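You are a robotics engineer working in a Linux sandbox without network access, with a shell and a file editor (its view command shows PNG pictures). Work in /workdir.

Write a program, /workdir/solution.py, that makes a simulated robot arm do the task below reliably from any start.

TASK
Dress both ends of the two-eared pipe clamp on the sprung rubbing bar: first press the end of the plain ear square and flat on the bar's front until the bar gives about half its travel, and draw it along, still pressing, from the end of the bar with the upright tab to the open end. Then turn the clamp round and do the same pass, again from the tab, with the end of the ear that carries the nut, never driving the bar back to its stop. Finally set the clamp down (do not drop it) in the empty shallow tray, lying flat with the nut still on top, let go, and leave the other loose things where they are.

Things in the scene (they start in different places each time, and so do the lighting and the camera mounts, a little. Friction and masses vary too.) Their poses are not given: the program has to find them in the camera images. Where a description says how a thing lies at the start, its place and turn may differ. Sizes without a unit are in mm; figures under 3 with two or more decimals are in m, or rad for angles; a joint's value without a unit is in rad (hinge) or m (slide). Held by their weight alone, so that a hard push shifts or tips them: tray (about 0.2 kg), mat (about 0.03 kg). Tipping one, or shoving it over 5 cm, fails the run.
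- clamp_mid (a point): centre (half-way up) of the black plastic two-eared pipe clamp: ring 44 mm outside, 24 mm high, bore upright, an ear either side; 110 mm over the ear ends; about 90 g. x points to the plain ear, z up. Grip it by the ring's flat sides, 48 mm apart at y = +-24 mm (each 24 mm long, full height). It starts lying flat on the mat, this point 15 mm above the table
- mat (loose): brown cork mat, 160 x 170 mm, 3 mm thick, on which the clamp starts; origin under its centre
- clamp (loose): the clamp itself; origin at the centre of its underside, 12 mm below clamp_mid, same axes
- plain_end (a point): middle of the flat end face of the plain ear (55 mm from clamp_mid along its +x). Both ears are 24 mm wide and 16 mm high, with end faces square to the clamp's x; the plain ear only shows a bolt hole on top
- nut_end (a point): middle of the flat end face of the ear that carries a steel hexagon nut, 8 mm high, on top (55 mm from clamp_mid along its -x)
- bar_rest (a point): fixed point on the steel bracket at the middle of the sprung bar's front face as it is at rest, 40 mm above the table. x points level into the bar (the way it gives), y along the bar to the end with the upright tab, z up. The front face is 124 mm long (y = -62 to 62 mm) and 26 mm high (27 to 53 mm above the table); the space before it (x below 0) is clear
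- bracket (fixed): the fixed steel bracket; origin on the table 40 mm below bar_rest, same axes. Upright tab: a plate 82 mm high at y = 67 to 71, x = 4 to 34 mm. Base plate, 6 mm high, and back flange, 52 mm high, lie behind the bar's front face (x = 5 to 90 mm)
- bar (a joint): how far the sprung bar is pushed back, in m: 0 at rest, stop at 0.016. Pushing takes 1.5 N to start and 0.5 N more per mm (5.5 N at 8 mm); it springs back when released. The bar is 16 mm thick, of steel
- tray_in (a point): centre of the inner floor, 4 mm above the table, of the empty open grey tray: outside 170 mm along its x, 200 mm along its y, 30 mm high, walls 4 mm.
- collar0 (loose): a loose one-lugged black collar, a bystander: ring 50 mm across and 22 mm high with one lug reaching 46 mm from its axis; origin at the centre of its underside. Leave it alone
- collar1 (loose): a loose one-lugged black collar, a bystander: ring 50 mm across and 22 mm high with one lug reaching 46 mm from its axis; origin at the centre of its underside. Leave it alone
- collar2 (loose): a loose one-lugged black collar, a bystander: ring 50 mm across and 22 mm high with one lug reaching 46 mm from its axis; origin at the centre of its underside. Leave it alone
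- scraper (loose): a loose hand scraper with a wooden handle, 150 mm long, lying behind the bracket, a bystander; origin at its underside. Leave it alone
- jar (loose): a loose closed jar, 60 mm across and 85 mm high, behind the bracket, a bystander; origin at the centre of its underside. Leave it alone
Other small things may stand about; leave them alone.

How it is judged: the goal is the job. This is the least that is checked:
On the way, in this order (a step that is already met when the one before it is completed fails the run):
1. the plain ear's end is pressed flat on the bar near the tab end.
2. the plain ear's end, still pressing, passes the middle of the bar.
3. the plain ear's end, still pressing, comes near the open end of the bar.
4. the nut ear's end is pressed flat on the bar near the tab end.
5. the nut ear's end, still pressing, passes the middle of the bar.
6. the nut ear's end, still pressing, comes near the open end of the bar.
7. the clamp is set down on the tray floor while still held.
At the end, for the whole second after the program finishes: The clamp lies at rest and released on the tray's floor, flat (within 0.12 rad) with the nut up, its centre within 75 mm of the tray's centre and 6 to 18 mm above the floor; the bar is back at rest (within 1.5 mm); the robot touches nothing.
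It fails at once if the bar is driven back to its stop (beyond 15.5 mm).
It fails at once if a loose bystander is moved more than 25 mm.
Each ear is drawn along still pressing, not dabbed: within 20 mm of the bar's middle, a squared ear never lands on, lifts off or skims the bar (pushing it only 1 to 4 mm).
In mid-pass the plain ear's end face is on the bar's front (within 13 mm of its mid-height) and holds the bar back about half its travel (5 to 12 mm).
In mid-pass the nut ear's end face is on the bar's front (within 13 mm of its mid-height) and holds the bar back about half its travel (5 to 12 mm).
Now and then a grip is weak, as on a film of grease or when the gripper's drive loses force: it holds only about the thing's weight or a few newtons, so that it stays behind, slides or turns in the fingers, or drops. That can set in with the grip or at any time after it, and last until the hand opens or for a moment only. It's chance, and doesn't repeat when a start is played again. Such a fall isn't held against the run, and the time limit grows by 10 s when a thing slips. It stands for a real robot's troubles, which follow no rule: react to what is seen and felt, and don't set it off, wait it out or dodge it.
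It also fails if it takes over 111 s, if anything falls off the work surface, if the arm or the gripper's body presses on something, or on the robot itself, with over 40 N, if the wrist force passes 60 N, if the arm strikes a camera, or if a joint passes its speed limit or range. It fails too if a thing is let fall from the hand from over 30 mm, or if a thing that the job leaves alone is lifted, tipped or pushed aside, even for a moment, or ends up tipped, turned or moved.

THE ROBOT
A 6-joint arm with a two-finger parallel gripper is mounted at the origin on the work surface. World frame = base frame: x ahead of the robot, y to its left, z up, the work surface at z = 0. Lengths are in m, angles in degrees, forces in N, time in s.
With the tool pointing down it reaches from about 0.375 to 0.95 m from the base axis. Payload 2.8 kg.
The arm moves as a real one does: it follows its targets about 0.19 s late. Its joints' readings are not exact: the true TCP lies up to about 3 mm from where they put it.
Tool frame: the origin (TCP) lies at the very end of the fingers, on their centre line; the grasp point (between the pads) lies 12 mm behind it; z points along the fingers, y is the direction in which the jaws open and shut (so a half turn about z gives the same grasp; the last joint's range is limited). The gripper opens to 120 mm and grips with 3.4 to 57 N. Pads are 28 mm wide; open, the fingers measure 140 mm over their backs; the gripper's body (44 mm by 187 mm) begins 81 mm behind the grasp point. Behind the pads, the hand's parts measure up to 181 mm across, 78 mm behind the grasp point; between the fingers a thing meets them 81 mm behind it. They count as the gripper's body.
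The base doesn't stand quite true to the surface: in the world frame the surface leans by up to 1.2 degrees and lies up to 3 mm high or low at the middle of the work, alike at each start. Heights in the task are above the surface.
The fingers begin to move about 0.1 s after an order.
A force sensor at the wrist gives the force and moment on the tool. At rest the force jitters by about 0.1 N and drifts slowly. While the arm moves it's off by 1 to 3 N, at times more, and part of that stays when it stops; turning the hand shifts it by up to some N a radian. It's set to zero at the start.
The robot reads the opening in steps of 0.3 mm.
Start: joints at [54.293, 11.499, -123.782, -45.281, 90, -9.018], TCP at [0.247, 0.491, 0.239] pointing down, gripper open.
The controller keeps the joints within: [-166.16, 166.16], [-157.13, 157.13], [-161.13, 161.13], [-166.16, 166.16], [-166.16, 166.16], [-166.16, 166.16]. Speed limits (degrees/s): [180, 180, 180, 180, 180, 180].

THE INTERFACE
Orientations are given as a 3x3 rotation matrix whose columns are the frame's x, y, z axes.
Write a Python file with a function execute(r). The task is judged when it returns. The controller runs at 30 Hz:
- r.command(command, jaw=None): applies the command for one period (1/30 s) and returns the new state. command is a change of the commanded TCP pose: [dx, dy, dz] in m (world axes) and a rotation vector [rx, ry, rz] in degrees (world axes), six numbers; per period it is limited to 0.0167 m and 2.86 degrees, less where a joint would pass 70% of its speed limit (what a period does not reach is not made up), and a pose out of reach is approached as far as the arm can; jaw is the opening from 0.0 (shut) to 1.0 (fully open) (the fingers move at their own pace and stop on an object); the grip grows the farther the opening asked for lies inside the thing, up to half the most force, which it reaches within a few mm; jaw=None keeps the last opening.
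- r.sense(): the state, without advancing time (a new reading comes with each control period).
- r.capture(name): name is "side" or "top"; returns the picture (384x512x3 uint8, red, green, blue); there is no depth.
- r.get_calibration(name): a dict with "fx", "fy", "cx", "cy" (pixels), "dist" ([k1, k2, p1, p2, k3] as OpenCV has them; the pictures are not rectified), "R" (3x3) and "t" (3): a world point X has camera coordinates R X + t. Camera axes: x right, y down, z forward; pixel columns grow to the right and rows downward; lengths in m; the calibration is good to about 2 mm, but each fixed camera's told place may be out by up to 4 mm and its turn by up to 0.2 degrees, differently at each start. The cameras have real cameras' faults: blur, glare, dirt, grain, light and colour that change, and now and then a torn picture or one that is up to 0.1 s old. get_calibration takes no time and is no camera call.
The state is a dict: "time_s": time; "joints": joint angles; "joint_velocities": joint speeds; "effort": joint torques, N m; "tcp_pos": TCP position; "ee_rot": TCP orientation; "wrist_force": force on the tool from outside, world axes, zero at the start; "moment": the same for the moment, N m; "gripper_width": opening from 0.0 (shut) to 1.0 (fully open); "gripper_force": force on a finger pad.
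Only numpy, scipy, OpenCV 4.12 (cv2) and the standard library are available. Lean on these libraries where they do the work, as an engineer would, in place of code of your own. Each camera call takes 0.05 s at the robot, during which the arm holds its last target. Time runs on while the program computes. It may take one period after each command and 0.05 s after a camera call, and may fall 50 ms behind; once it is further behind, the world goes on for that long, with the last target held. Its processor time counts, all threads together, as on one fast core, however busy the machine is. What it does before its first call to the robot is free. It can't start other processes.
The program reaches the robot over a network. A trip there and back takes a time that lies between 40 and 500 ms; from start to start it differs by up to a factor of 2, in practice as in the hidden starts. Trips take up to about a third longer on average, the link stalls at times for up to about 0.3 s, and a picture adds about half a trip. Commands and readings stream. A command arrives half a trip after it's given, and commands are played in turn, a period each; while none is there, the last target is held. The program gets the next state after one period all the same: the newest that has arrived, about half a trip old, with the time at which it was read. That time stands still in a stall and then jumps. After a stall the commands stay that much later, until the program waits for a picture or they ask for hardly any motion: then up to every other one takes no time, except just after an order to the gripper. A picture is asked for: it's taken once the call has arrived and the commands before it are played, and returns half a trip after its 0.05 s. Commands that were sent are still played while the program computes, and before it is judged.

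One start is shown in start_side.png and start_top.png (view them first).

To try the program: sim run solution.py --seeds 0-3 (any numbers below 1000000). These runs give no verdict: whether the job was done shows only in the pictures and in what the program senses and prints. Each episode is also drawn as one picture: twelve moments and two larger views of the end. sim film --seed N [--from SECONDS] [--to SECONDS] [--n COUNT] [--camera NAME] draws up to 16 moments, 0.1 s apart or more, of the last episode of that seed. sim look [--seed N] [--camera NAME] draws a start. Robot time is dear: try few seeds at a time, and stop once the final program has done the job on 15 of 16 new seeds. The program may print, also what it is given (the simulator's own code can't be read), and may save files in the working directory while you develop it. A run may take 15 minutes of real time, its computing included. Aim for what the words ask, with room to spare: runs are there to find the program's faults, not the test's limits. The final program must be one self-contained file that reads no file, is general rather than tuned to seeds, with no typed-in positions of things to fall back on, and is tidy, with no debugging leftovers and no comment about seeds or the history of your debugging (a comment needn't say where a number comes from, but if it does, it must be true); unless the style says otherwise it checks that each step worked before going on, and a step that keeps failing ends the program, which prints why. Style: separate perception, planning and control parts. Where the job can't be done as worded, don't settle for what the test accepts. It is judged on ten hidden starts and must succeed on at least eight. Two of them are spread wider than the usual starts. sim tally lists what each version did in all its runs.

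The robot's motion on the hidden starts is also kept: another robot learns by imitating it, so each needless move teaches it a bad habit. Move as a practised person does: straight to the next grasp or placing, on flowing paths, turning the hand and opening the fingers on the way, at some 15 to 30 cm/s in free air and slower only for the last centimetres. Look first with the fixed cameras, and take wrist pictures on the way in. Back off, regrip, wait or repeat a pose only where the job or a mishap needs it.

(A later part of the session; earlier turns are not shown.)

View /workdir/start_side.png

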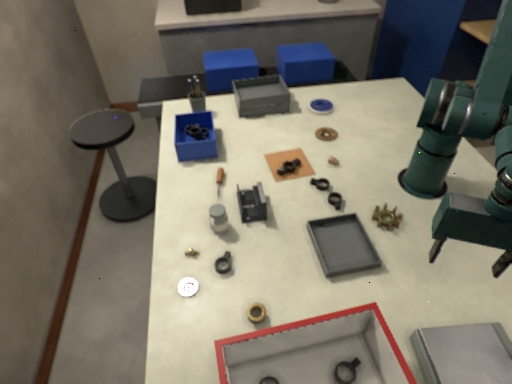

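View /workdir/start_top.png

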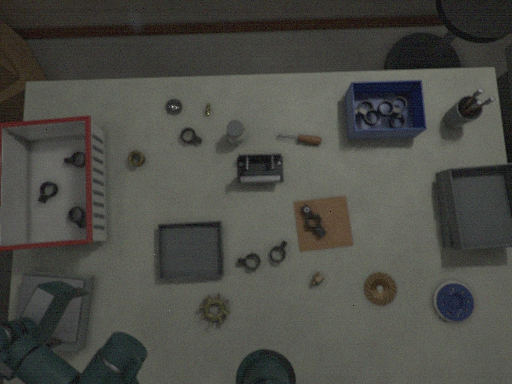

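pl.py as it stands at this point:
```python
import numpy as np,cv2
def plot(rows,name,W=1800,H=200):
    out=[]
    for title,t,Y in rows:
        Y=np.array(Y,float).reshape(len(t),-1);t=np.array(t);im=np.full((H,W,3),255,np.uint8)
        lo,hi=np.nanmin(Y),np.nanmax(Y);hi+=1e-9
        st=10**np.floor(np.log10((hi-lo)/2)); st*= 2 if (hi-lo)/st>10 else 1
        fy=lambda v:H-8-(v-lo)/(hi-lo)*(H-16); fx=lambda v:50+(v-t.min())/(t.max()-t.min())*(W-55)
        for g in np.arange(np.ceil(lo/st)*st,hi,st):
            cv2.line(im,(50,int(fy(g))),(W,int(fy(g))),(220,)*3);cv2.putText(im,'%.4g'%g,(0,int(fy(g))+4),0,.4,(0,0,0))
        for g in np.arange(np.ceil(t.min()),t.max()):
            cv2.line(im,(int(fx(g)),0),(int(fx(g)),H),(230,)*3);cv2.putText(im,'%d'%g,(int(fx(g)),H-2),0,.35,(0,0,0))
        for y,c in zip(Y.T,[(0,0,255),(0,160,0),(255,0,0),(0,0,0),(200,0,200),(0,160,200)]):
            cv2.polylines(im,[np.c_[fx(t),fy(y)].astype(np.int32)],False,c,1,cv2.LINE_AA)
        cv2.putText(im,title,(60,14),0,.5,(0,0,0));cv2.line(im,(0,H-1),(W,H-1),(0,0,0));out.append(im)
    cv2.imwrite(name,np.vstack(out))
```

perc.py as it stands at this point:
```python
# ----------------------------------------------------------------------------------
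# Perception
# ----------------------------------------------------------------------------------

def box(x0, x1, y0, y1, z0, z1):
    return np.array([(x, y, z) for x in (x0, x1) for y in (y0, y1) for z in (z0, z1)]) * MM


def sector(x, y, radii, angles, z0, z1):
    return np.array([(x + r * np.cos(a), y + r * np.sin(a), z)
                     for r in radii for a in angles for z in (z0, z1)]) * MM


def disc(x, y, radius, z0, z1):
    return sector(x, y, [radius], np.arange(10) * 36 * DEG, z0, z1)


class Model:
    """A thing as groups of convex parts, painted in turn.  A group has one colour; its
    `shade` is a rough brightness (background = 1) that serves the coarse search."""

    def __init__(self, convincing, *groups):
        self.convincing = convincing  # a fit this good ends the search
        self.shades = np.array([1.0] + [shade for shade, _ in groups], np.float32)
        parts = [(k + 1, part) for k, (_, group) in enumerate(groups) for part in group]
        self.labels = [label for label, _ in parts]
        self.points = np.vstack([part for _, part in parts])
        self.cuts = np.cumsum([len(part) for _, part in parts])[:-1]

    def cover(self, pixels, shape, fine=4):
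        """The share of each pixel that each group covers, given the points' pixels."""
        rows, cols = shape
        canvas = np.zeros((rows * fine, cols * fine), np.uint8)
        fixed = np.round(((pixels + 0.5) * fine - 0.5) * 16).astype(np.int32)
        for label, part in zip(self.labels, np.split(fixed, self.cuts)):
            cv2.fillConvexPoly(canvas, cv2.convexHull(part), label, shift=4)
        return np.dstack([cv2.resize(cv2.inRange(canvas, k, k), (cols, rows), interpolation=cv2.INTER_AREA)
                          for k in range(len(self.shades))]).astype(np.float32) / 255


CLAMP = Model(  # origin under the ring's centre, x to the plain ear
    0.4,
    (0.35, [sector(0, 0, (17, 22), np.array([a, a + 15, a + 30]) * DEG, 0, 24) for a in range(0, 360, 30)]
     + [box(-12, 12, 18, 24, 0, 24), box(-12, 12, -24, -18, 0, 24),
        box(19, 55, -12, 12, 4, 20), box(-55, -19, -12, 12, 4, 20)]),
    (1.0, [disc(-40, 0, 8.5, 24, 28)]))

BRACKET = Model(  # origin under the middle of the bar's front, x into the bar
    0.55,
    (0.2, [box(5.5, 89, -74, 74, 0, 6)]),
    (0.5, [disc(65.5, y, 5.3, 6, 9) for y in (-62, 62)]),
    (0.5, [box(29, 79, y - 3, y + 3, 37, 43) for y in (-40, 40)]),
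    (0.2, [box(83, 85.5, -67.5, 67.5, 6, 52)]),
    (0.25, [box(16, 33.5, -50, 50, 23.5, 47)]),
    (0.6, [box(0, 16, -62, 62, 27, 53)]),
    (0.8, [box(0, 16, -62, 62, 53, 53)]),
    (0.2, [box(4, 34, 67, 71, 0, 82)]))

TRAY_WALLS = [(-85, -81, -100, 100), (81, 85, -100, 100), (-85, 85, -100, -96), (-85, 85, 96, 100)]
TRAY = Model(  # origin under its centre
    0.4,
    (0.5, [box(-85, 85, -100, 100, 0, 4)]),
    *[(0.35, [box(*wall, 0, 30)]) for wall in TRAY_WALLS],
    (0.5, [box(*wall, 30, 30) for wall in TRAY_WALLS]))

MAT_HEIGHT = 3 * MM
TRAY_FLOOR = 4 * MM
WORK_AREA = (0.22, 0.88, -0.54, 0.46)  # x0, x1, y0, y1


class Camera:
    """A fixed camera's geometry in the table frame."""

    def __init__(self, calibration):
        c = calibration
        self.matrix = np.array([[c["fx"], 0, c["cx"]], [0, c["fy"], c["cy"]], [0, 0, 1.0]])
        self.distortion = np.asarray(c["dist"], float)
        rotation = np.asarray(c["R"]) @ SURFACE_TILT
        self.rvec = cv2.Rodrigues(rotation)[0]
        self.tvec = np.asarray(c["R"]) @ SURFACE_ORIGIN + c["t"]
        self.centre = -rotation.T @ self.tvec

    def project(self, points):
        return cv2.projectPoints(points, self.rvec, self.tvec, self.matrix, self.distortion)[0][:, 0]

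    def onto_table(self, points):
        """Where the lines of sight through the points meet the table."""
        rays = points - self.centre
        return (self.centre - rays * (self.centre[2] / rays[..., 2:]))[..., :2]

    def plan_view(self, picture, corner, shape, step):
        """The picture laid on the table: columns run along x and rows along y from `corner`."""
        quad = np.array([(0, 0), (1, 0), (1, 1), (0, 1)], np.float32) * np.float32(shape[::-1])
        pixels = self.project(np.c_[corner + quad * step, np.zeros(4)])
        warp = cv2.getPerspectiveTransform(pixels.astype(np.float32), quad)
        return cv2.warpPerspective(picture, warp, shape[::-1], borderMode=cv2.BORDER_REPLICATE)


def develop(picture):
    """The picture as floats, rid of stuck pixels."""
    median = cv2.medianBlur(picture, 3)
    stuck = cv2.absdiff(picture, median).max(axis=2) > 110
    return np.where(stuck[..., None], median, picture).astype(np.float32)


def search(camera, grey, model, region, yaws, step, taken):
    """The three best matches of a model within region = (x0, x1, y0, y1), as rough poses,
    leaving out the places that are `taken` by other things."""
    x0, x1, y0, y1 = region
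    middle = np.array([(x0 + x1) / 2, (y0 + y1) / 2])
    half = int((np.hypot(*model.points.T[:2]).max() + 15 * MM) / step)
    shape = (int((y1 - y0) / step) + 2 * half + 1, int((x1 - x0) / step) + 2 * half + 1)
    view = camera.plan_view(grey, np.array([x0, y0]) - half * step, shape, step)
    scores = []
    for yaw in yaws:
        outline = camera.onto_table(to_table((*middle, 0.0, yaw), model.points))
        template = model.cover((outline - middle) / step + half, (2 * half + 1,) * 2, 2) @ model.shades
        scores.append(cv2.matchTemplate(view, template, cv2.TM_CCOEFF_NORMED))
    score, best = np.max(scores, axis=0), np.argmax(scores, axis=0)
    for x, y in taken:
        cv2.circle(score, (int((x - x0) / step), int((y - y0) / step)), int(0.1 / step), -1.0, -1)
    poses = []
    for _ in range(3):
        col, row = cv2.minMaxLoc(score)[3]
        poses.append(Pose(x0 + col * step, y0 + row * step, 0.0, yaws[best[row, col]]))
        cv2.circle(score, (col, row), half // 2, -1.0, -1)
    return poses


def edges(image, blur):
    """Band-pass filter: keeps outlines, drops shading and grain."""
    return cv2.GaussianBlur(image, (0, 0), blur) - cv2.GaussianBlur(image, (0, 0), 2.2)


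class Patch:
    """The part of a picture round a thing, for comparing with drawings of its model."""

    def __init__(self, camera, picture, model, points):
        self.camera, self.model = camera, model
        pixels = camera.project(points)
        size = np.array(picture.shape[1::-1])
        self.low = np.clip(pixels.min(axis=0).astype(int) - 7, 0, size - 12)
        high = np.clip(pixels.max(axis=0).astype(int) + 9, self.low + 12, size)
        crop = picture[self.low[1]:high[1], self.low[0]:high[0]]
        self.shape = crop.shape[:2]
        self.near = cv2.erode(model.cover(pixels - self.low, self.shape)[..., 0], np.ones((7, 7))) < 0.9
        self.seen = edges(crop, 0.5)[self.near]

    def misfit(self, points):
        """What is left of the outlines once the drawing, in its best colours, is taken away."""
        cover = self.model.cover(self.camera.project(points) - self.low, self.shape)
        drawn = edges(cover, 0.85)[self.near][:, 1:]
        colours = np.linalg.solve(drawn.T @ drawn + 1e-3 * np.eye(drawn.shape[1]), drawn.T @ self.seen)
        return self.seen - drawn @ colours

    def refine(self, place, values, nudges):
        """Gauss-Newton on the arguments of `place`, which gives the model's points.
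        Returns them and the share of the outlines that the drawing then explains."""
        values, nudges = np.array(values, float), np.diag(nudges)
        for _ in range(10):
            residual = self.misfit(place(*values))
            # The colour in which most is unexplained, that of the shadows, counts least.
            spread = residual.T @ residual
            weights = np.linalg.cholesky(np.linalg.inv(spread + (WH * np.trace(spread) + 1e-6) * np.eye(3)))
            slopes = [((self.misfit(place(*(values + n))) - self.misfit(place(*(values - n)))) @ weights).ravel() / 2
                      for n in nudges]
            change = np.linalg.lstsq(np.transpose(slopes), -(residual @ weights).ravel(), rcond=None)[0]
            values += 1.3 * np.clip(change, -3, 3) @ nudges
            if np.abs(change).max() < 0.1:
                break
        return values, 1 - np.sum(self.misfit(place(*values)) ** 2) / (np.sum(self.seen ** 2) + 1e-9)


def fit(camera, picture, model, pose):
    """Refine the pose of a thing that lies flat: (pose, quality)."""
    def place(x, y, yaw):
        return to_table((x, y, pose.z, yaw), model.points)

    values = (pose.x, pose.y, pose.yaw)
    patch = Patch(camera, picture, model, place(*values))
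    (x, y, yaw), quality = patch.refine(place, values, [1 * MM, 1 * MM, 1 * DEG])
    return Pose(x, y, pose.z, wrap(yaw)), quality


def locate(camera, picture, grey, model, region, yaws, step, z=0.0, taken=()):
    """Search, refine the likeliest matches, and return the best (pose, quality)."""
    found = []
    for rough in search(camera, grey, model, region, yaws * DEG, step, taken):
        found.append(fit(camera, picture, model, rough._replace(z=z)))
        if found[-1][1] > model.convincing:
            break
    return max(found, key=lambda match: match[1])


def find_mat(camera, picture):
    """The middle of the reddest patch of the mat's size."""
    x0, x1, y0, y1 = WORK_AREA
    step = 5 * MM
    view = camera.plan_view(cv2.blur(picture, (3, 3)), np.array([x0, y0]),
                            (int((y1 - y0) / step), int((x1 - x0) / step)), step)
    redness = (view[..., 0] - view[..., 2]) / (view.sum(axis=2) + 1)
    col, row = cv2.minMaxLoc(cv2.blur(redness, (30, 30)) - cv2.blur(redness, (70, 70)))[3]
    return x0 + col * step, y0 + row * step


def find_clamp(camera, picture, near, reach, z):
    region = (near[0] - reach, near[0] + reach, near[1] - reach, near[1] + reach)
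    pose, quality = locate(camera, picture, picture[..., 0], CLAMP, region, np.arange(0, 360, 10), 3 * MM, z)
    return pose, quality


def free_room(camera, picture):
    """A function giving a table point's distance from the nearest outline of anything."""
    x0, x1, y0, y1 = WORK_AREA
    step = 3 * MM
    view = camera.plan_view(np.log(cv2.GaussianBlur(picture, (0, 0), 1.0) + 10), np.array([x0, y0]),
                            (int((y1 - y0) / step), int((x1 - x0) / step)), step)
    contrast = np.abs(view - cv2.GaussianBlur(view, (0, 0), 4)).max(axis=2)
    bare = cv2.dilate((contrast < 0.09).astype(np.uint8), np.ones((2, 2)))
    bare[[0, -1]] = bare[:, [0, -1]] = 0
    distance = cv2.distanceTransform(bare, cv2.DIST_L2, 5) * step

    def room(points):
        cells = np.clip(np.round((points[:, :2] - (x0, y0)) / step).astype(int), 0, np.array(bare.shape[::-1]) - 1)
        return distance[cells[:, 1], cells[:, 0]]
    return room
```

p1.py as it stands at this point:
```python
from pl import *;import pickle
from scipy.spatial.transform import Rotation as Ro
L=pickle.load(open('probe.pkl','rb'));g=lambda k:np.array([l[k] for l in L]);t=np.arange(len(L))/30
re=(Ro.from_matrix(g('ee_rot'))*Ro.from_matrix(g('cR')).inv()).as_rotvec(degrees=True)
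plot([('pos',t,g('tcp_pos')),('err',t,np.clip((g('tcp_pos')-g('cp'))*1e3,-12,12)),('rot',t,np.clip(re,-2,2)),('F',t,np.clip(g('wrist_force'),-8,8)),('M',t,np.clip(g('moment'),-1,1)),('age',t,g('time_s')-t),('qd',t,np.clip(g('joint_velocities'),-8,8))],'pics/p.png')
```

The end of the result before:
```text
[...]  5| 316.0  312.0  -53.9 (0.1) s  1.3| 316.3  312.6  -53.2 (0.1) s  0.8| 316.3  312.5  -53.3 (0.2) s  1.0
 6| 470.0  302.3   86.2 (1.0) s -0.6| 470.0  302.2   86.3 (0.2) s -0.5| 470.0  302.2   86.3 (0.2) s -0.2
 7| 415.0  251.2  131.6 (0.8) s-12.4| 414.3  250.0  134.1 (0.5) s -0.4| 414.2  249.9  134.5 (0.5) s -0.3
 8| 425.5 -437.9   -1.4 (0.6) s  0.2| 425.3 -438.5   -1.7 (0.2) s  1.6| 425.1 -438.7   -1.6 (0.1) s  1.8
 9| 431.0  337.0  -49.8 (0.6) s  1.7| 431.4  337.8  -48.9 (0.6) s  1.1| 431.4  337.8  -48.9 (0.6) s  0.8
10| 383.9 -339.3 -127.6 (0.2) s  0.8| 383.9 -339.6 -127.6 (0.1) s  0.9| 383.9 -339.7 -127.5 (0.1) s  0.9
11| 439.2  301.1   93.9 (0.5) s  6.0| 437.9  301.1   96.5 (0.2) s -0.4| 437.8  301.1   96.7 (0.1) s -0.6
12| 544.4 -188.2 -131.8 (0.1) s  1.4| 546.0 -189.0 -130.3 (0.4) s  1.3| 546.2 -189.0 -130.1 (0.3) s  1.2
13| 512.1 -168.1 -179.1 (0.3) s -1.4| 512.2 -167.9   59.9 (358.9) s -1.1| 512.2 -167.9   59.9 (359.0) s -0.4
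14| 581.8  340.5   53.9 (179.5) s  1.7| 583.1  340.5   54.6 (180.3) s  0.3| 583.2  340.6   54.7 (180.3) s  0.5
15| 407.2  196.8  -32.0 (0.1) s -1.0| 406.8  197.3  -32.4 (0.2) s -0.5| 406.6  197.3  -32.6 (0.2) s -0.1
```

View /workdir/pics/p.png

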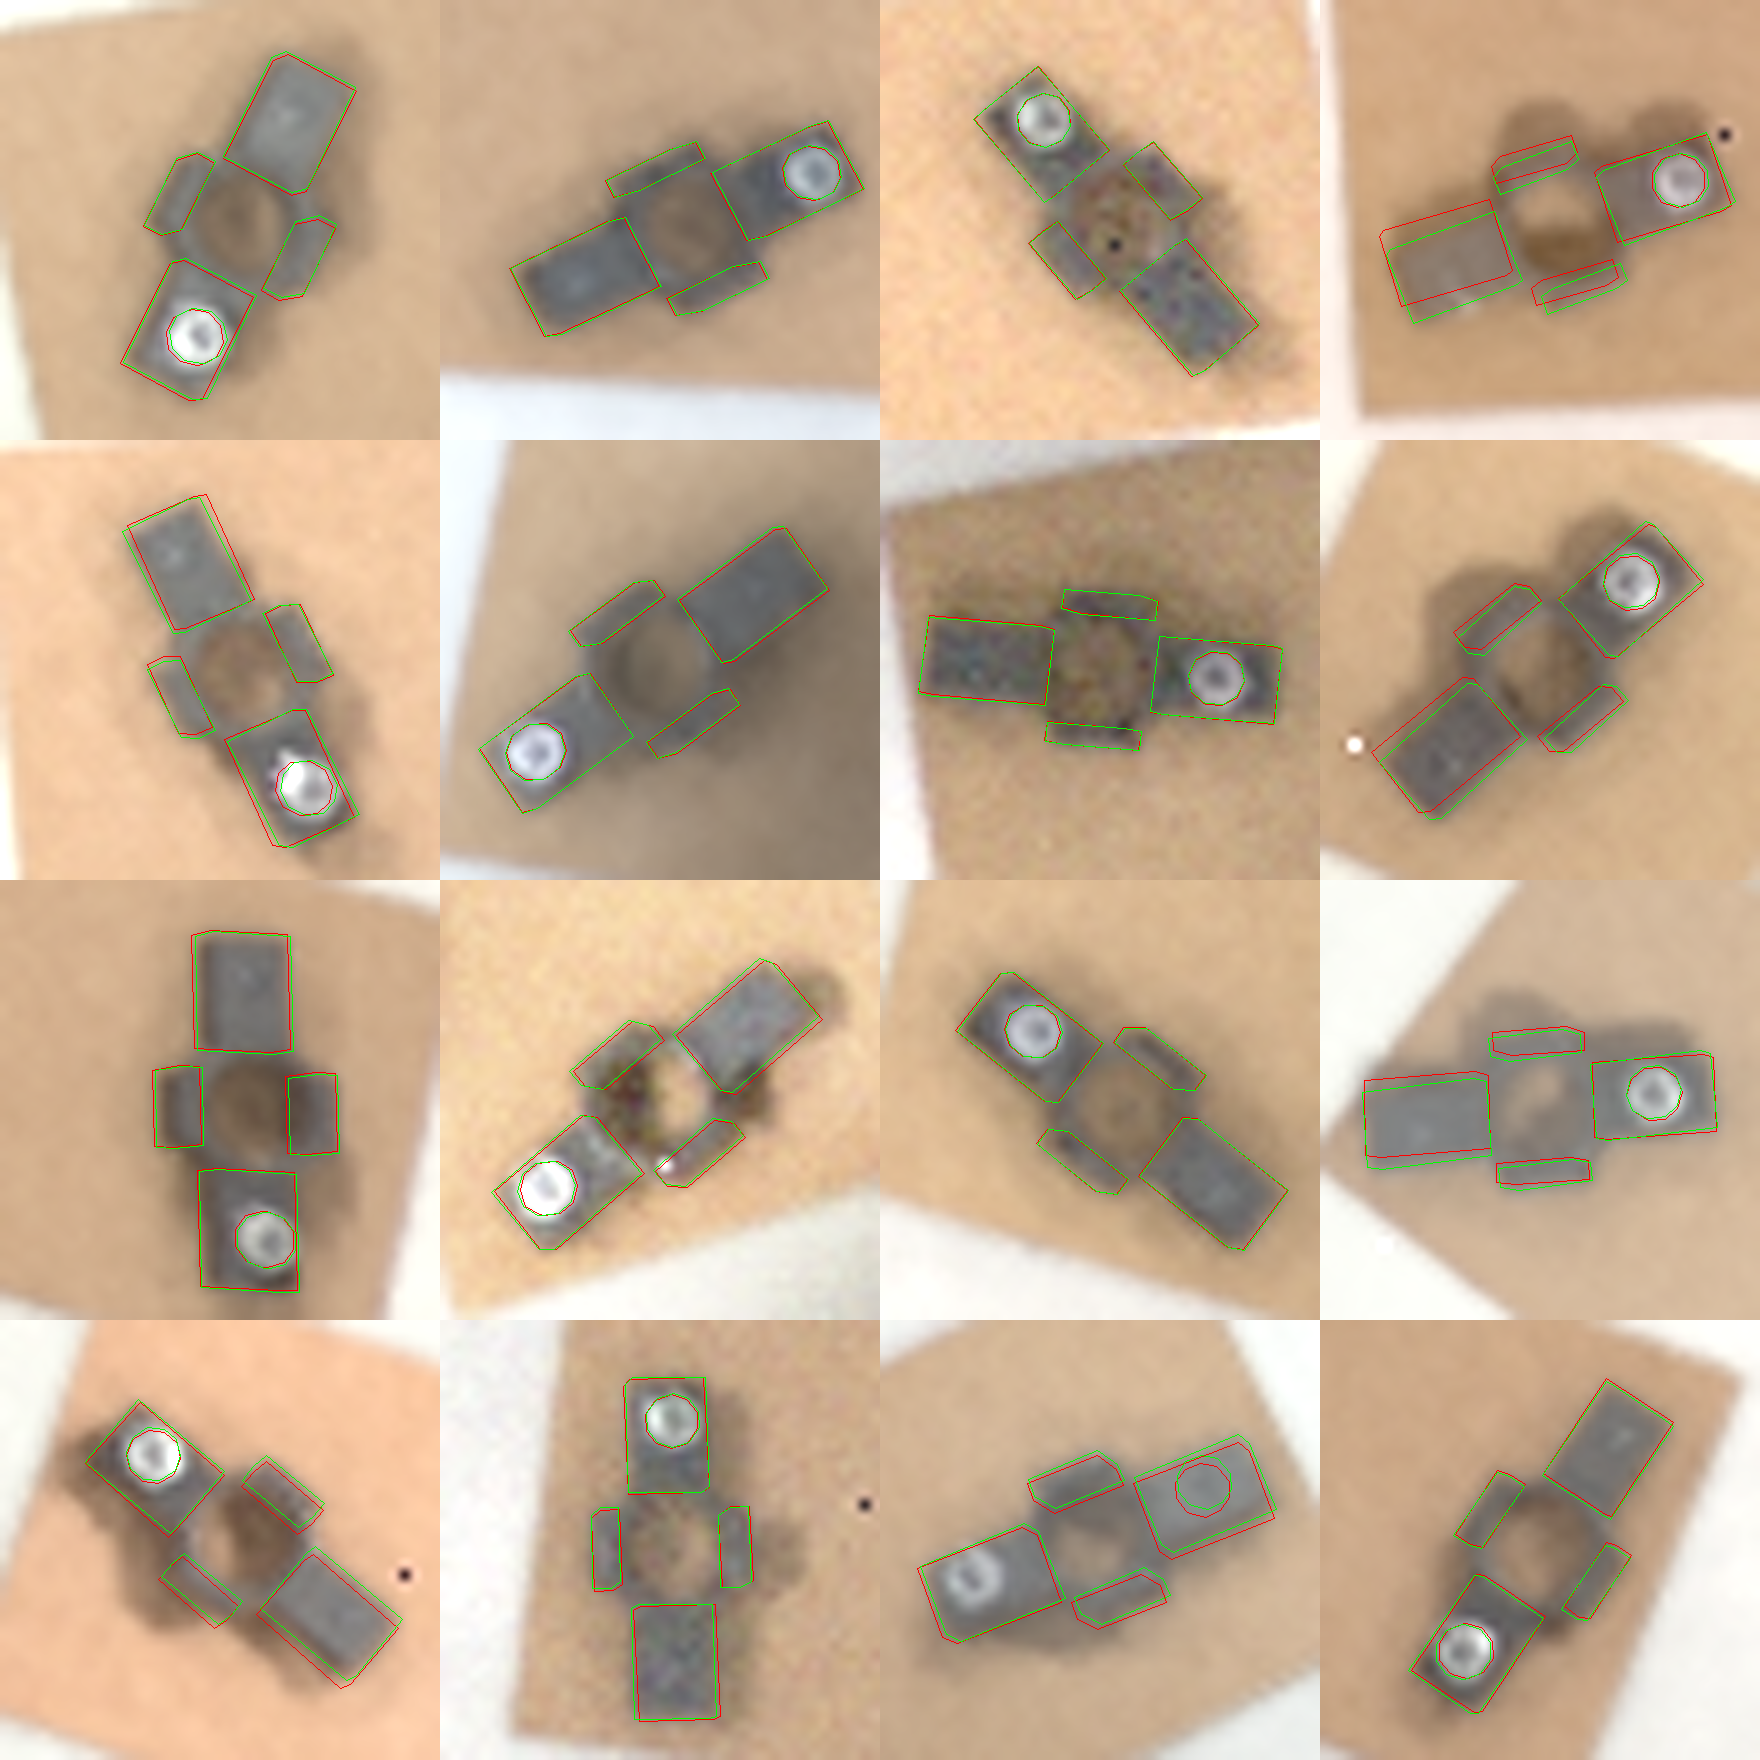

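```bash
cd /workdir; python3 - <<'E'
s=open('perc.py').read().replace('WH *','0.01 *')
a=s.index('def find_clamp');b=s.index('def free_room')
s=s[:a]+'''def nut_contrast(camera, picture, pose):
    """How much brighter than its ear the place is where the nut should be."""
    def brightness(points):
        pixels = camera.project(to_table(pose, points)).astype(np.float32)[None]
        return cv2.remap(picture, pixels, None, cv2.INTER_LINEAR)[..., 1:].mean()

    return brightness(disc(-40, 0, 5.5, 26, 26)) - brightness(np.vstack([box(-52, -26, -7, 7, 20, 20)]))


def find_clamp(camera, picture, near, reach, z):
    """The clamp within `reach` of a place, its nut end told from its plain end."""
    region = (near[0] - reach, near[0] + reach, near[1] - reach, near[1] + reach)
    pose, quality = locate(camera, picture, picture[..., 0], CLAMP, region, np.arange(0, 360, 10), 3 * MM, z)
    other = pose._replace(yaw=pose.yaw + np.pi)
    if nut_contrast(camera, picture, other) > nut_contrast(camera, picture, pose):
        return fit(camera, picture, CLAMP, other)
    return pose, quality


def find_bracket(camera, picture):
    return locate(camera, picture, picture.mean(axis=2), BRACKET, (0.45, 0.88, -0.35, 0.35),
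                  np.arange(-42, 43, 6), 4 * MM)


def find_tray(camera, picture, taken):
    found = locate(camera, picture, picture.max(axis=2), TRAY, (0.25, 0.75, -0.52, 0.42),
                   np.arange(-90, 90, 6), 6 * MM, taken=taken)
    # A wall's top is easily taken for its foot: try again one wall's width to either side.
    pose = found[0]
    others = [fit(camera, picture, TRAY, pose._replace(y=pose.y + shift)) for shift in (-12 * MM, 12 * MM)]
    return max([found] + others, key=lambda match: match[1])


'''+s[b:]
s=s.replace("np.vstack([box(-52, -26, -7, 7, 20, 20)])","box(-52, -26, -7, 7, 20, 20)")
s+='''Scene = namedtuple("Scene", "bracket tray clamp room")


class Eyes:
    """Takes pictures and says where things are."""

    def __init__(self, robot):
        self.robot = robot
        self.top = Camera(robot.get_calibration("top"))
        self.side = Camera(robot.get_calibration("side"))

    def take(self, name):
        return develop(self.robot.capture(name))

    def blend(self, side_picture, model, pose):
        """Average a top-view place with the side view's, as the cameras err independently."""
        second, quality = fit(self.side, side_picture, model, pose)
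        if quality < 0.35 or np.hypot(second.x - pose.x, second.y - pose.y) > 15 * MM:
            return pose
        return pose._replace(x=0.55 * pose.x + 0.45 * second.x, y=0.6 * pose.y + 0.4 * second.y)

    def survey(self):
        for _ in range(4):
            top, side = self.take("top"), self.take("side")
            mat = find_mat(self.top, top)
            clamp, clamp_quality = find_clamp(self.top, top, mat, 70 * MM, MAT_HEIGHT)
            bracket, bracket_quality = find_bracket(self.top, top)
            tray, tray_quality = find_tray(self.top, top, [mat, bracket[:2]])
            print("DBG q", clamp_quality, bracket_quality, tray_quality, nut_contrast(self.top, top, clamp), nut_contrast(self.top, top, clamp._replace(yaw=clamp.yaw+np.pi)))
            if clamp_quality > 0.2 and bracket_quality > 0.55 and tray_quality > 0.25:
                return Scene(self.blend(side, BRACKET, bracket), tray, self.blend(side, CLAMP, clamp),
                             free_room(self.top, top))
        raise Failure("cannot make out the clamp, the bracket and the tray")


'''
open('perc.py','w').write(s)
E
cat > plan.py <<'E'
# ----------------------------------------------------------------------------------
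# Planning.  A hand pose is (x, y, z, yaw) of the fingertips, pointing straight down.
# ----------------------------------------------------------------------------------

PERIOD = 1 / 30
SPEED = 0.29
TURN_RATE = 82 * DEG
RAMP = 0.4  # s to reach full speed

SHOULDER_OFFSET = 0.086  # the hand's sideways offset from the plane of the first joint
WRIST_LIMIT = 163 * DEG
INNER_REACH = 0.39

HALF_LENGTH = 55 * MM  # from the clamp's centre to either end face
CLAMP_WIDTH = 48 * MM
GRIP_HEIGHT = 3 * MM  # of the fingertips above the clamp's underside
END_HEIGHT = 12 * MM - GRIP_HEIGHT  # of the end faces' middles above the fingertips
CARRY_HEIGHT = 48 * MM  # of the fingertips: the clamp clears the tray's walls
STAND_OFF = 20 * MM  # between end face and bar before and after a pass
PASS_FROM, PASS_TO = 44 * MM, -47 * MM  # along the bar


class Stroke:
    """One smooth displacement.  A movement is a sum of strokes that overlap in time."""

    def __init__(self, shift, start=0.0, speed=SPEED, duration=0.0, bow=(0.0, 0.0)):
        self.shift, self.start, self.bow = np.array(shift, float), start, np.array([*bow, 0.0, 0.0])
        length = np.hypot(np.linalg.norm(self.shift[:3]), 2.3 * np.linalg.norm(bow))
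        cruise = max(length / speed, abs(self.shift[3]) / TURN_RATE, duration - RAMP, 1e-3)
        self.ramp = min(RAMP, np.sqrt(RAMP * cruise))
        self.cruise = max(cruise, self.ramp)
        self.duration = self.cruise + self.ramp
        self.end = start + self.duration

    def at(self, times):
        def ramped(t):  # distance covered by a speed that rises smoothly to 1
            u = np.clip(t / self.ramp, 0, 1)
            return self.ramp * (u ** 3 - u ** 4 / 2) + np.maximum(t - self.ramp, 0)

        t = times - self.start
        done = ((ramped(t) - ramped(t - self.cruise)) / self.cruise)[:, None]
        return done * self.shift + 4 * done * (1 - done) * self.bow


def sample(start, strokes):
    """The hand's pose in each control period."""
    times = np.arange(1, max(stroke.end for stroke in strokes) / PERIOD + 1) * PERIOD
    return start + sum(stroke.at(times) for stroke in strokes)


def bracket_distance(bracket, points):
    local = to_local(bracket, points[..., :3])
    return np.hypot(np.maximum(np.abs(local[..., 0] - 45 * MM) - 45 * MM, 0),
                    np.maximum(np.abs(local[..., 1]) - 74 * MM, 0))


def detour(start, goal, bracket):
    """The least sideways bow that keeps a crossing clear of the bracket and the robot's base."""
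    chord = goal[:3] - start[:3]
    across = np.array([-chord[1], chord[0], 0.0]) / (np.hypot(*chord[:2]) + 1e-9)
    u = np.linspace(0, 1, 41)[:, None]
    best = (np.inf, None)
    for bow in sorted(np.arange(-0.2, 0.201, 0.01), key=abs):
        path = start[:3] + u * chord + 4 * u * (1 - u) * bow * across
        gap, radius = bracket_distance(bracket, path), np.hypot(path[:, 0], path[:, 1])
        intrusion = (min(80 * MM, gap[0], gap[-1]) - gap.min() - 2 * MM,
                     min(INNER_REACH, radius[0], radius[-1]) - radius.min() - 1 * MM)
        cost = np.maximum(intrusion, 0).sum()
        if cost < best[0]:
            best = (cost, bow * across[:2])
    return best[1]


def transfer(start, goal, height, bracket, turn_early=False):
    """Up to `height`, across and round, and down to the goal, as one flowing movement.
    The last centimetres of a descent are slow."""
    rise = Stroke((0, 0, height - start[2], 0), speed=0.2)
    leave = 0.65 * rise.duration if height - start[2] > 15 * MM else 0.0
    spin = Stroke((0, 0, 0, goal[3] - start[3]), 0.0 if turn_early else leave)
    cross = Stroke((*(goal[:2] - start[:2]), 0, 0), leave, bow=detour(start, goal, bracket))
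    cross = Stroke(cross.shift, leave, bow=cross.bow[:2], duration=min(spin.end - leave - 0.2, 1.5 * cross.duration))
    if height < start[2]:
        rise = Stroke(rise.shift, 0.2 * cross.end, duration=0.8 * max(cross.end, spin.end))
    arrive = max(cross.end - 0.25, spin.end - 0.35, rise.end - 0.25, leave)
    drop = height - goal[2]
    slow = min(drop, 14 * MM)
    sink = Stroke((0, 0, slow - drop, 0), arrive, speed=0.12)
    land = Stroke((0, 0, -slow, 0), max(arrive, sink.end - 0.35), speed=0.04)
    return sample(start, [rise, spin, cross, sink, land])


def wrist_angle(pose):
    """The last joint's angle at a hand pose."""
    return np.arctan2(pose[1], pose[0]) - np.arcsin(SHOULDER_OFFSET / np.hypot(pose[0], pose[1])) - pose[3]


def reachable_yaws(yaw, period, *places):
    """Those of the yaws `yaw + k * period` that the wrist can take at all the places."""
    yaws = wrap(yaw) + period * np.arange(-2, 3)
    return [y for y in yaws if all(abs(wrist_angle((*place[:3], y))) < WRIST_LIMIT for place in places)]


def before_bar(scene, along, gap=STAND_OFF):
    """Where the fingertips are when an end face is `gap` from the bar.  The ear meets the
    bar's upper part if the clamp has to pass over the tray."""
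    swept = np.array([(x, y, 0.0) for x in np.linspace(-0.15, 0, 16) for y in np.linspace(-0.085, 0.085, 18)])
    over_tray = in_tray(scene.tray, to_table(scene.bracket, swept), 10 * MM).any()
    height = (47 if over_tray else 41) * MM
    return to_table(scene.bracket, (-HALF_LENGTH - gap, along, height - END_HEIGHT))


def in_tray(tray, points, margin):
    return (np.abs(to_local(tray, points)[..., :2]) < np.array([85 * MM, 100 * MM]) + margin).all(axis=-1)


def pass_yaws(scene, ear):
    """The hand yaws that face an ear to the bar; `ear` is the ear's direction less the hand's yaw."""
    return reachable_yaws(scene.bracket.yaw - ear, 2 * np.pi,
                          before_bar(scene, PASS_FROM), before_bar(scene, PASS_TO))


def choose_grasp(scene, clamp, hand_yaw, ear):
    """The hand pose for gripping the lying clamp: with the least turning, and if possible
    such that the ear at angle `ear` in the clamp can go straight on to the bar."""
    def cost(yaw):
        onward = [yaw] if ear is None else pass_yaws(scene, clamp.yaw + ear - yaw)
        return abs(yaw - hand_yaw) + min([abs(y - yaw) for y in onward], default=4 * np.pi)

    return np.array([clamp.x, clamp.y, clamp.z + GRIP_HEIGHT, min(reachable_yaws(clamp.yaw, np.pi, clamp), key=cost)])


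def choose_rest(scene, hand):
    """The bare place on the table, or else the clamp's old one on the mat, that takes the
    hand least out of its way to the tab end of the bar."""
    grid = np.array([(x, y, 0.0) for x in np.arange(-0.3, -0.095, 0.01) for y in np.arange(-0.25, 0.25, 0.01)])
    places = to_table(scene.bracket, grid)
    free = ((scene.room(places) > 72 * MM) & ~in_tray(scene.tray, places, 70 * MM)
            & (np.hypot(places[:, 0], places[:, 1]) > INNER_REACH))
    places = np.vstack([places[free], scene.clamp[:3]])
    way = ((places - hand[:3]) ** 2 + (places - before_bar(scene, PASS_FROM)) ** 2).sum(axis=1)
    return places[np.argmin(way)]


def choose_regrip(scene, place, hand_yaw):
    """The yaws at which to let go and to grip again, half a turn apart, such that the hand
    turns about as far with the clamp before as after."""
    pairs = [(yaw, yaw + half) for yaw in np.arange(-270, 270, 5) * DEG for half in (-np.pi, np.pi)
             if max(abs(wrist_angle((*place, y))) for y in (yaw, yaw + half)) < WRIST_LIMIT]
    return min(pairs, key=lambda pair: (pair[0] - hand_yaw) ** 2 + (pair[1] - scene.bracket.yaw) ** 2)


def choose_tray_pose(scene, hand):
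    """Near the tray's centre, on the hand's side, with the hand's width along the tray's
    length so that it stays above the tray."""
    side = np.clip(to_local(scene.tray, hand[:3])[1], -15 * MM, 15 * MM)
    place = to_table(scene.tray, (0.0, side, TRAY_FLOOR + GRIP_HEIGHT))
    return np.array([*place, min(reachable_yaws(scene.tray.yaw, np.pi, place), key=lambda y: abs(y - hand[3]))])


E
cat > ctl.py <<'E'
# ----------------------------------------------------------------------------------
# Control
# ----------------------------------------------------------------------------------

START_TARGET = np.array([0.247, 0.4914, 0.2387])  # the controller's target at the start
POINTING_DOWN = np.diag([1.0, -1.0, -1.0])
JAW_SPAN = 120 * MM
JAW_OPEN = 80 * MM
LEVER = 0.21  # from the force sensor down to the end faces

BAR_PRELOAD, BAR_RATE = 1.5, 500.0  # N, N/m
PRESS_DEPTH = 8.3 * MM


class Slip(Exception):
    """The clamp is not, or no longer, properly in the fingers."""


class Arm:
    """Streams hand poses to the robot and reads its senses, in the table frame."""

    def __init__(self, robot):
        self.robot = robot
        self.state = robot.sense()
        yaw = (self.state["joints"][0] - self.state["joints"][5]) * DEG
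        self.target = np.array([*((START_TARGET - SURFACE_ORIGIN) @ SURFACE_TILT), yaw])
        self.rotation = turn(yaw) @ POINTING_DOWN
        self.holding = False

    def step(self, pose=None, opening=None):
        pose = self.target if pose is None else np.array(pose, float)
        rotation = SURFACE_TILT @ turn(pose[3]) @ POINTING_DOWN
        change = np.r_[SURFACE_TILT @ (pose[:3] - self.target[:3]),
                       Rotation.from_matrix(rotation @ self.rotation.T).as_rotvec(degrees=True)]
        self.state = self.robot.command(change, None if opening is None else opening / JAW_SPAN)
        self.target, self.rotation = pose, rotation
        if self.holding and self.width < CLAMP_WIDTH - 5 * MM:
            self.holding = False
            raise Slip("the clamp has left the fingers")

    def follow(self, path, opening=None):
        for pose in path:
            self.step(pose, opening)
            opening = None

    def wait(self, condition, seconds):
        for _ in range(round(seconds / PERIOD)):
            if condition():
                return True
            self.step()
        return condition()

    @property
    def position(self):
        return (self.state["tcp_pos"] - SURFACE_ORIGIN) @ SURFACE_TILT

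    @property
    def width(self):
        return self.state["gripper_width"] * JAW_SPAN

    @property
    def lag(self):
        return np.linalg.norm(self.position - self.target[:3])


class BarGauge:
    """Reads the bar's give from the wrist moment, which is far steadier than the wrist force."""

    def __init__(self, arm, bracket):
        self.arm, self.bracket = arm, bracket
        self.axis = SURFACE_TILT @ turn(bracket.yaw)[:, 1]
        self.zero = arm.state["moment"] @ self.axis

    @property
    def push(self):
        return (self.arm.state["moment"] @ self.axis - self.zero) / LEVER

    @property
    def give(self):
        return (self.push - BAR_PRELOAD) / BAR_RATE

    @property
    def place(self):
        return to_local(self.bracket, self.arm.position)


class Job:
    """The task's steps, each checked, with recovery from slips."""

    def __init__(self, robot):
        self.arm, self.eyes = Arm(robot), Eyes(robot)
        self.scene = self.eyes.survey()
        self.lying = self.scene.clamp  # where the clamp lies, while not in the hand
        self.in_hand = 0.0  # the clamp's yaw less the hand's

    def move(self, goal, height, opening=None, turn_early=False):
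        self.arm.follow(transfer(self.arm.target, np.array(goal), height, self.scene.bracket, turn_early), opening)

    def grip(self, grasp, height, turn_early=False):
        arm = self.arm
        self.move(grasp, height, JAW_OPEN, turn_early)
        arm.step(opening=0.0)
        if not arm.wait(lambda: arm.state["gripper_force"] > 15, 1.5) or abs(arm.width - CLAMP_WIDTH) > 2.5 * MM:
            raise Slip("the grip did not take")
        arm.holding = True
        self.in_hand = wrap(self.lying.yaw - grasp[3])
        print("DBG grip", arm.state["time_s"], arm.width, arm.lag)

    def set_down(self, pose):
        arm = self.arm
        path = transfer(arm.target, np.array(pose), CARRY_HEIGHT, self.scene.bracket)
        low = np.argmax((path[:, 2] < pose[2] + 22 * MM) & (np.gradient(path[:, 2]) < 0))
        arm.follow(path[:low])
        arm.follow(path[low:], arm.width - 1.5 * MM)
        arm.wait(lambda: arm.lag < 0.7 * MM, 0.6)
        rest = arm.state["wrist_force"][2]
        floor = pose[2] - 3 * MM
        while arm.state["wrist_force"][2] < rest + 2.0 and arm.target[2] > floor:
            arm.step(arm.target - (0, 0, 0.1 * MM, 0))
        print("DBG down", arm.state["time_s"], arm.position[2] - pose[2], arm.state["wrist_force"])
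        arm.holding = False
        self.lying = Pose(*pose[:2], pose[2] - GRIP_HEIGHT, pose[3] + self.in_hand)
        arm.step(opening=JAW_OPEN)
        arm.wait(lambda: arm.width > CLAMP_WIDTH + 3 * MM, 1.0)

    def regrip(self):
        place = choose_rest(self.scene, self.arm.target) + (0, 0, GRIP_HEIGHT)
        release, grasp = choose_regrip(self.scene, place, self.arm.target[3])
        self.set_down((*place, release))
        self.grip((*place, grasp), place[2] + 34 * MM, turn_early=True)

    def dress(self, ear):
        arm, scene = self.arm, self.scene
        if not pass_yaws(scene, self.in_hand + ear):
            self.regrip()
        yaw = min(pass_yaws(scene, self.in_hand + ear), key=lambda y: abs(y - arm.target[3]))
        start = before_bar(scene, PASS_FROM)
        self.move((*start, yaw), CARRY_HEIGHT)
        arm.wait(lambda: arm.lag < 1 * MM, 0.6)
        self.eyes.take("side"); self.eyes.take("top")
        arm.step()
        gauge = BarGauge(arm, scene.bracket)
        x, y, z = to_local(scene.bracket, start)

        def go(x, y):
            arm.step((*to_table(scene.bracket, (x, y, z)), yaw))

        touch = None
        while True:
            here = gauge.place[0]
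            if touch is None and gauge.push > 1.2:
                touch = here
            goal = here + 7 * MM if touch is None else touch + PRESS_DEPTH
            x += np.clip(goal - x, 0, 0.02 * PERIOD)
            go(x, y)
            if touch is not None and here > goal - 0.5 * MM:
                break
            if x > -HALF_LENGTH + 25 * MM:
                raise Slip("no bar")
        print("DBG press", arm.state["time_s"], touch + HALF_LENGTH, gauge.push)
        self.eyes.take("side")
        for shift in sample(np.zeros(4), [Stroke((0, PASS_TO - PASS_FROM, 0, 0), speed=0.06)]):
            go(x, y + shift[1])
        arm.wait(lambda: arm.lag < 1 * MM, 0.6)
        self.eyes.take("side")
        back = before_bar(scene, PASS_TO) - arm.target[:3]
        arm.follow(sample(arm.target, [Stroke((*back, 0), speed=0.15)]))

    def run(self):
        self.grip(choose_grasp(self.scene, self.lying, self.arm.target[3], 0.0), 70 * MM)
        self.dress(0.0)
        self.dress(np.pi)
        self.set_down(choose_tray_pose(self.scene, self.arm.target))
        self.arm.follow(sample(self.arm.target, [Stroke((0, 0, 80 * MM, 0), speed=0.2)]))


def execute(r):
    cv2.setNumThreads(1)
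    try:
        Job(r).run()
    except Failure as failure:
        print("Stopped:", failure)
E
cat > wrapdev.py <<'E'

_ex=execute
def execute(r):
    import pickle,os,time
    L=[];P=[];cmd=np.zeros(3)
    class W:
        def __getattr__(s,n): return getattr(r,n)
        def command(s,c,jaw=None):
            cmd[:]+=c[:3];st=r.command(c,jaw);L.append(dict(st,cp=cmd+START_TARGET,jaw=jaw,c=np.array(c)));return st
        def capture(s,n):
            im=r.capture(n);P.append((n,im,r.sense(),len(L)));return im
    try: _ex(W())
    finally:
        os.makedirs('/workdir/logs',exist_ok=True);k=len(os.listdir('/workdir/logs'))
        pickle.dump(dict(L=L,P=P,cal={n:r.get_calibration(n) for n in('top','side')}),open('/workdir/logs/%03d.pkl'%k,'wb'));print('log',k)
E
cat > mk.sh <<'E'
cat head.py perc.py plan.py ctl.py wrapdev.py > dev.py
cat head.py perc.py plan.py ctl.py | grep -v '"DBG' > solution.py
E
cat > p2.py <<'E'
from pl import *;import pickle,sys
D=pickle.load(open('logs/%03d.pkl'%int(sys.argv[1]),'rb'));L=D['L']
if len(sys.argv)>2: L=[l for l in L if float(sys.argv[2])<l['time_s']<float(sys.argv[3])]
g=lambda k:np.array([l[k] for l in L]);t=g('time_s');P=g('tcp_pos');c=g('c')
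z=(P[:,2]-(.0105-.0132*P[:,0]-.016*P[:,1]))*1e3
plot([('pos',t,P[:,:2]),('z',t,np.clip(z,-5,60)),('cmd speed, yaw rate',t,np.c_[np.linalg.norm(c[:,:3],axis=1)*30,abs(c[:,5])/10]),('J6',t,g('joints')[:,5]),('F',t,np.clip(g('wrist_force'),-8,15)),('M/L',t,np.clip(g('moment')/.21,-8,8)),('grip',t,np.c_[np.clip(g('gripper_width')*120,30,85),g('gripper_force')])],'pics/p.png')
E
sh mk.sh; sim run dev.py --seeds 0; python3 p2.py 0
```

View /workdir/pics/p.png

```text
seed 0: stopped at 111.01 s: out of time (111.01 s, 0.29 s of it while the program computed)
  peaks (forces smoothed over 0.04 s; joint_speed as a share of its limit): {'wrist_N': 5.2, 'joint_speed': 0.27}
  printed:
    DBG q 0.6235632924997567 0.8005977680844403 0.52270301759005 67.25725 2.4242706
    DBG grip 5.6833 0.0477761492338441 0.00020099777511784113
seed 0 drawn, picture: /workdir/pics/film_19_0.png
1 run
Traceback (most recent call last):
  File "/workdir/p2.py", line 2, in <module>
    D=pickle.load(open('logs/%03d.pkl'%int(sys.argv[1]),'rb'));L=D['L']
                  ~~~~^^^^^^^^^^^^^^^^^^^^^^^^^^^^^^^^^^^^^^^
FileNotFoundError: [Errno 2] No such file or directory: 'logs/000.pkl'
```

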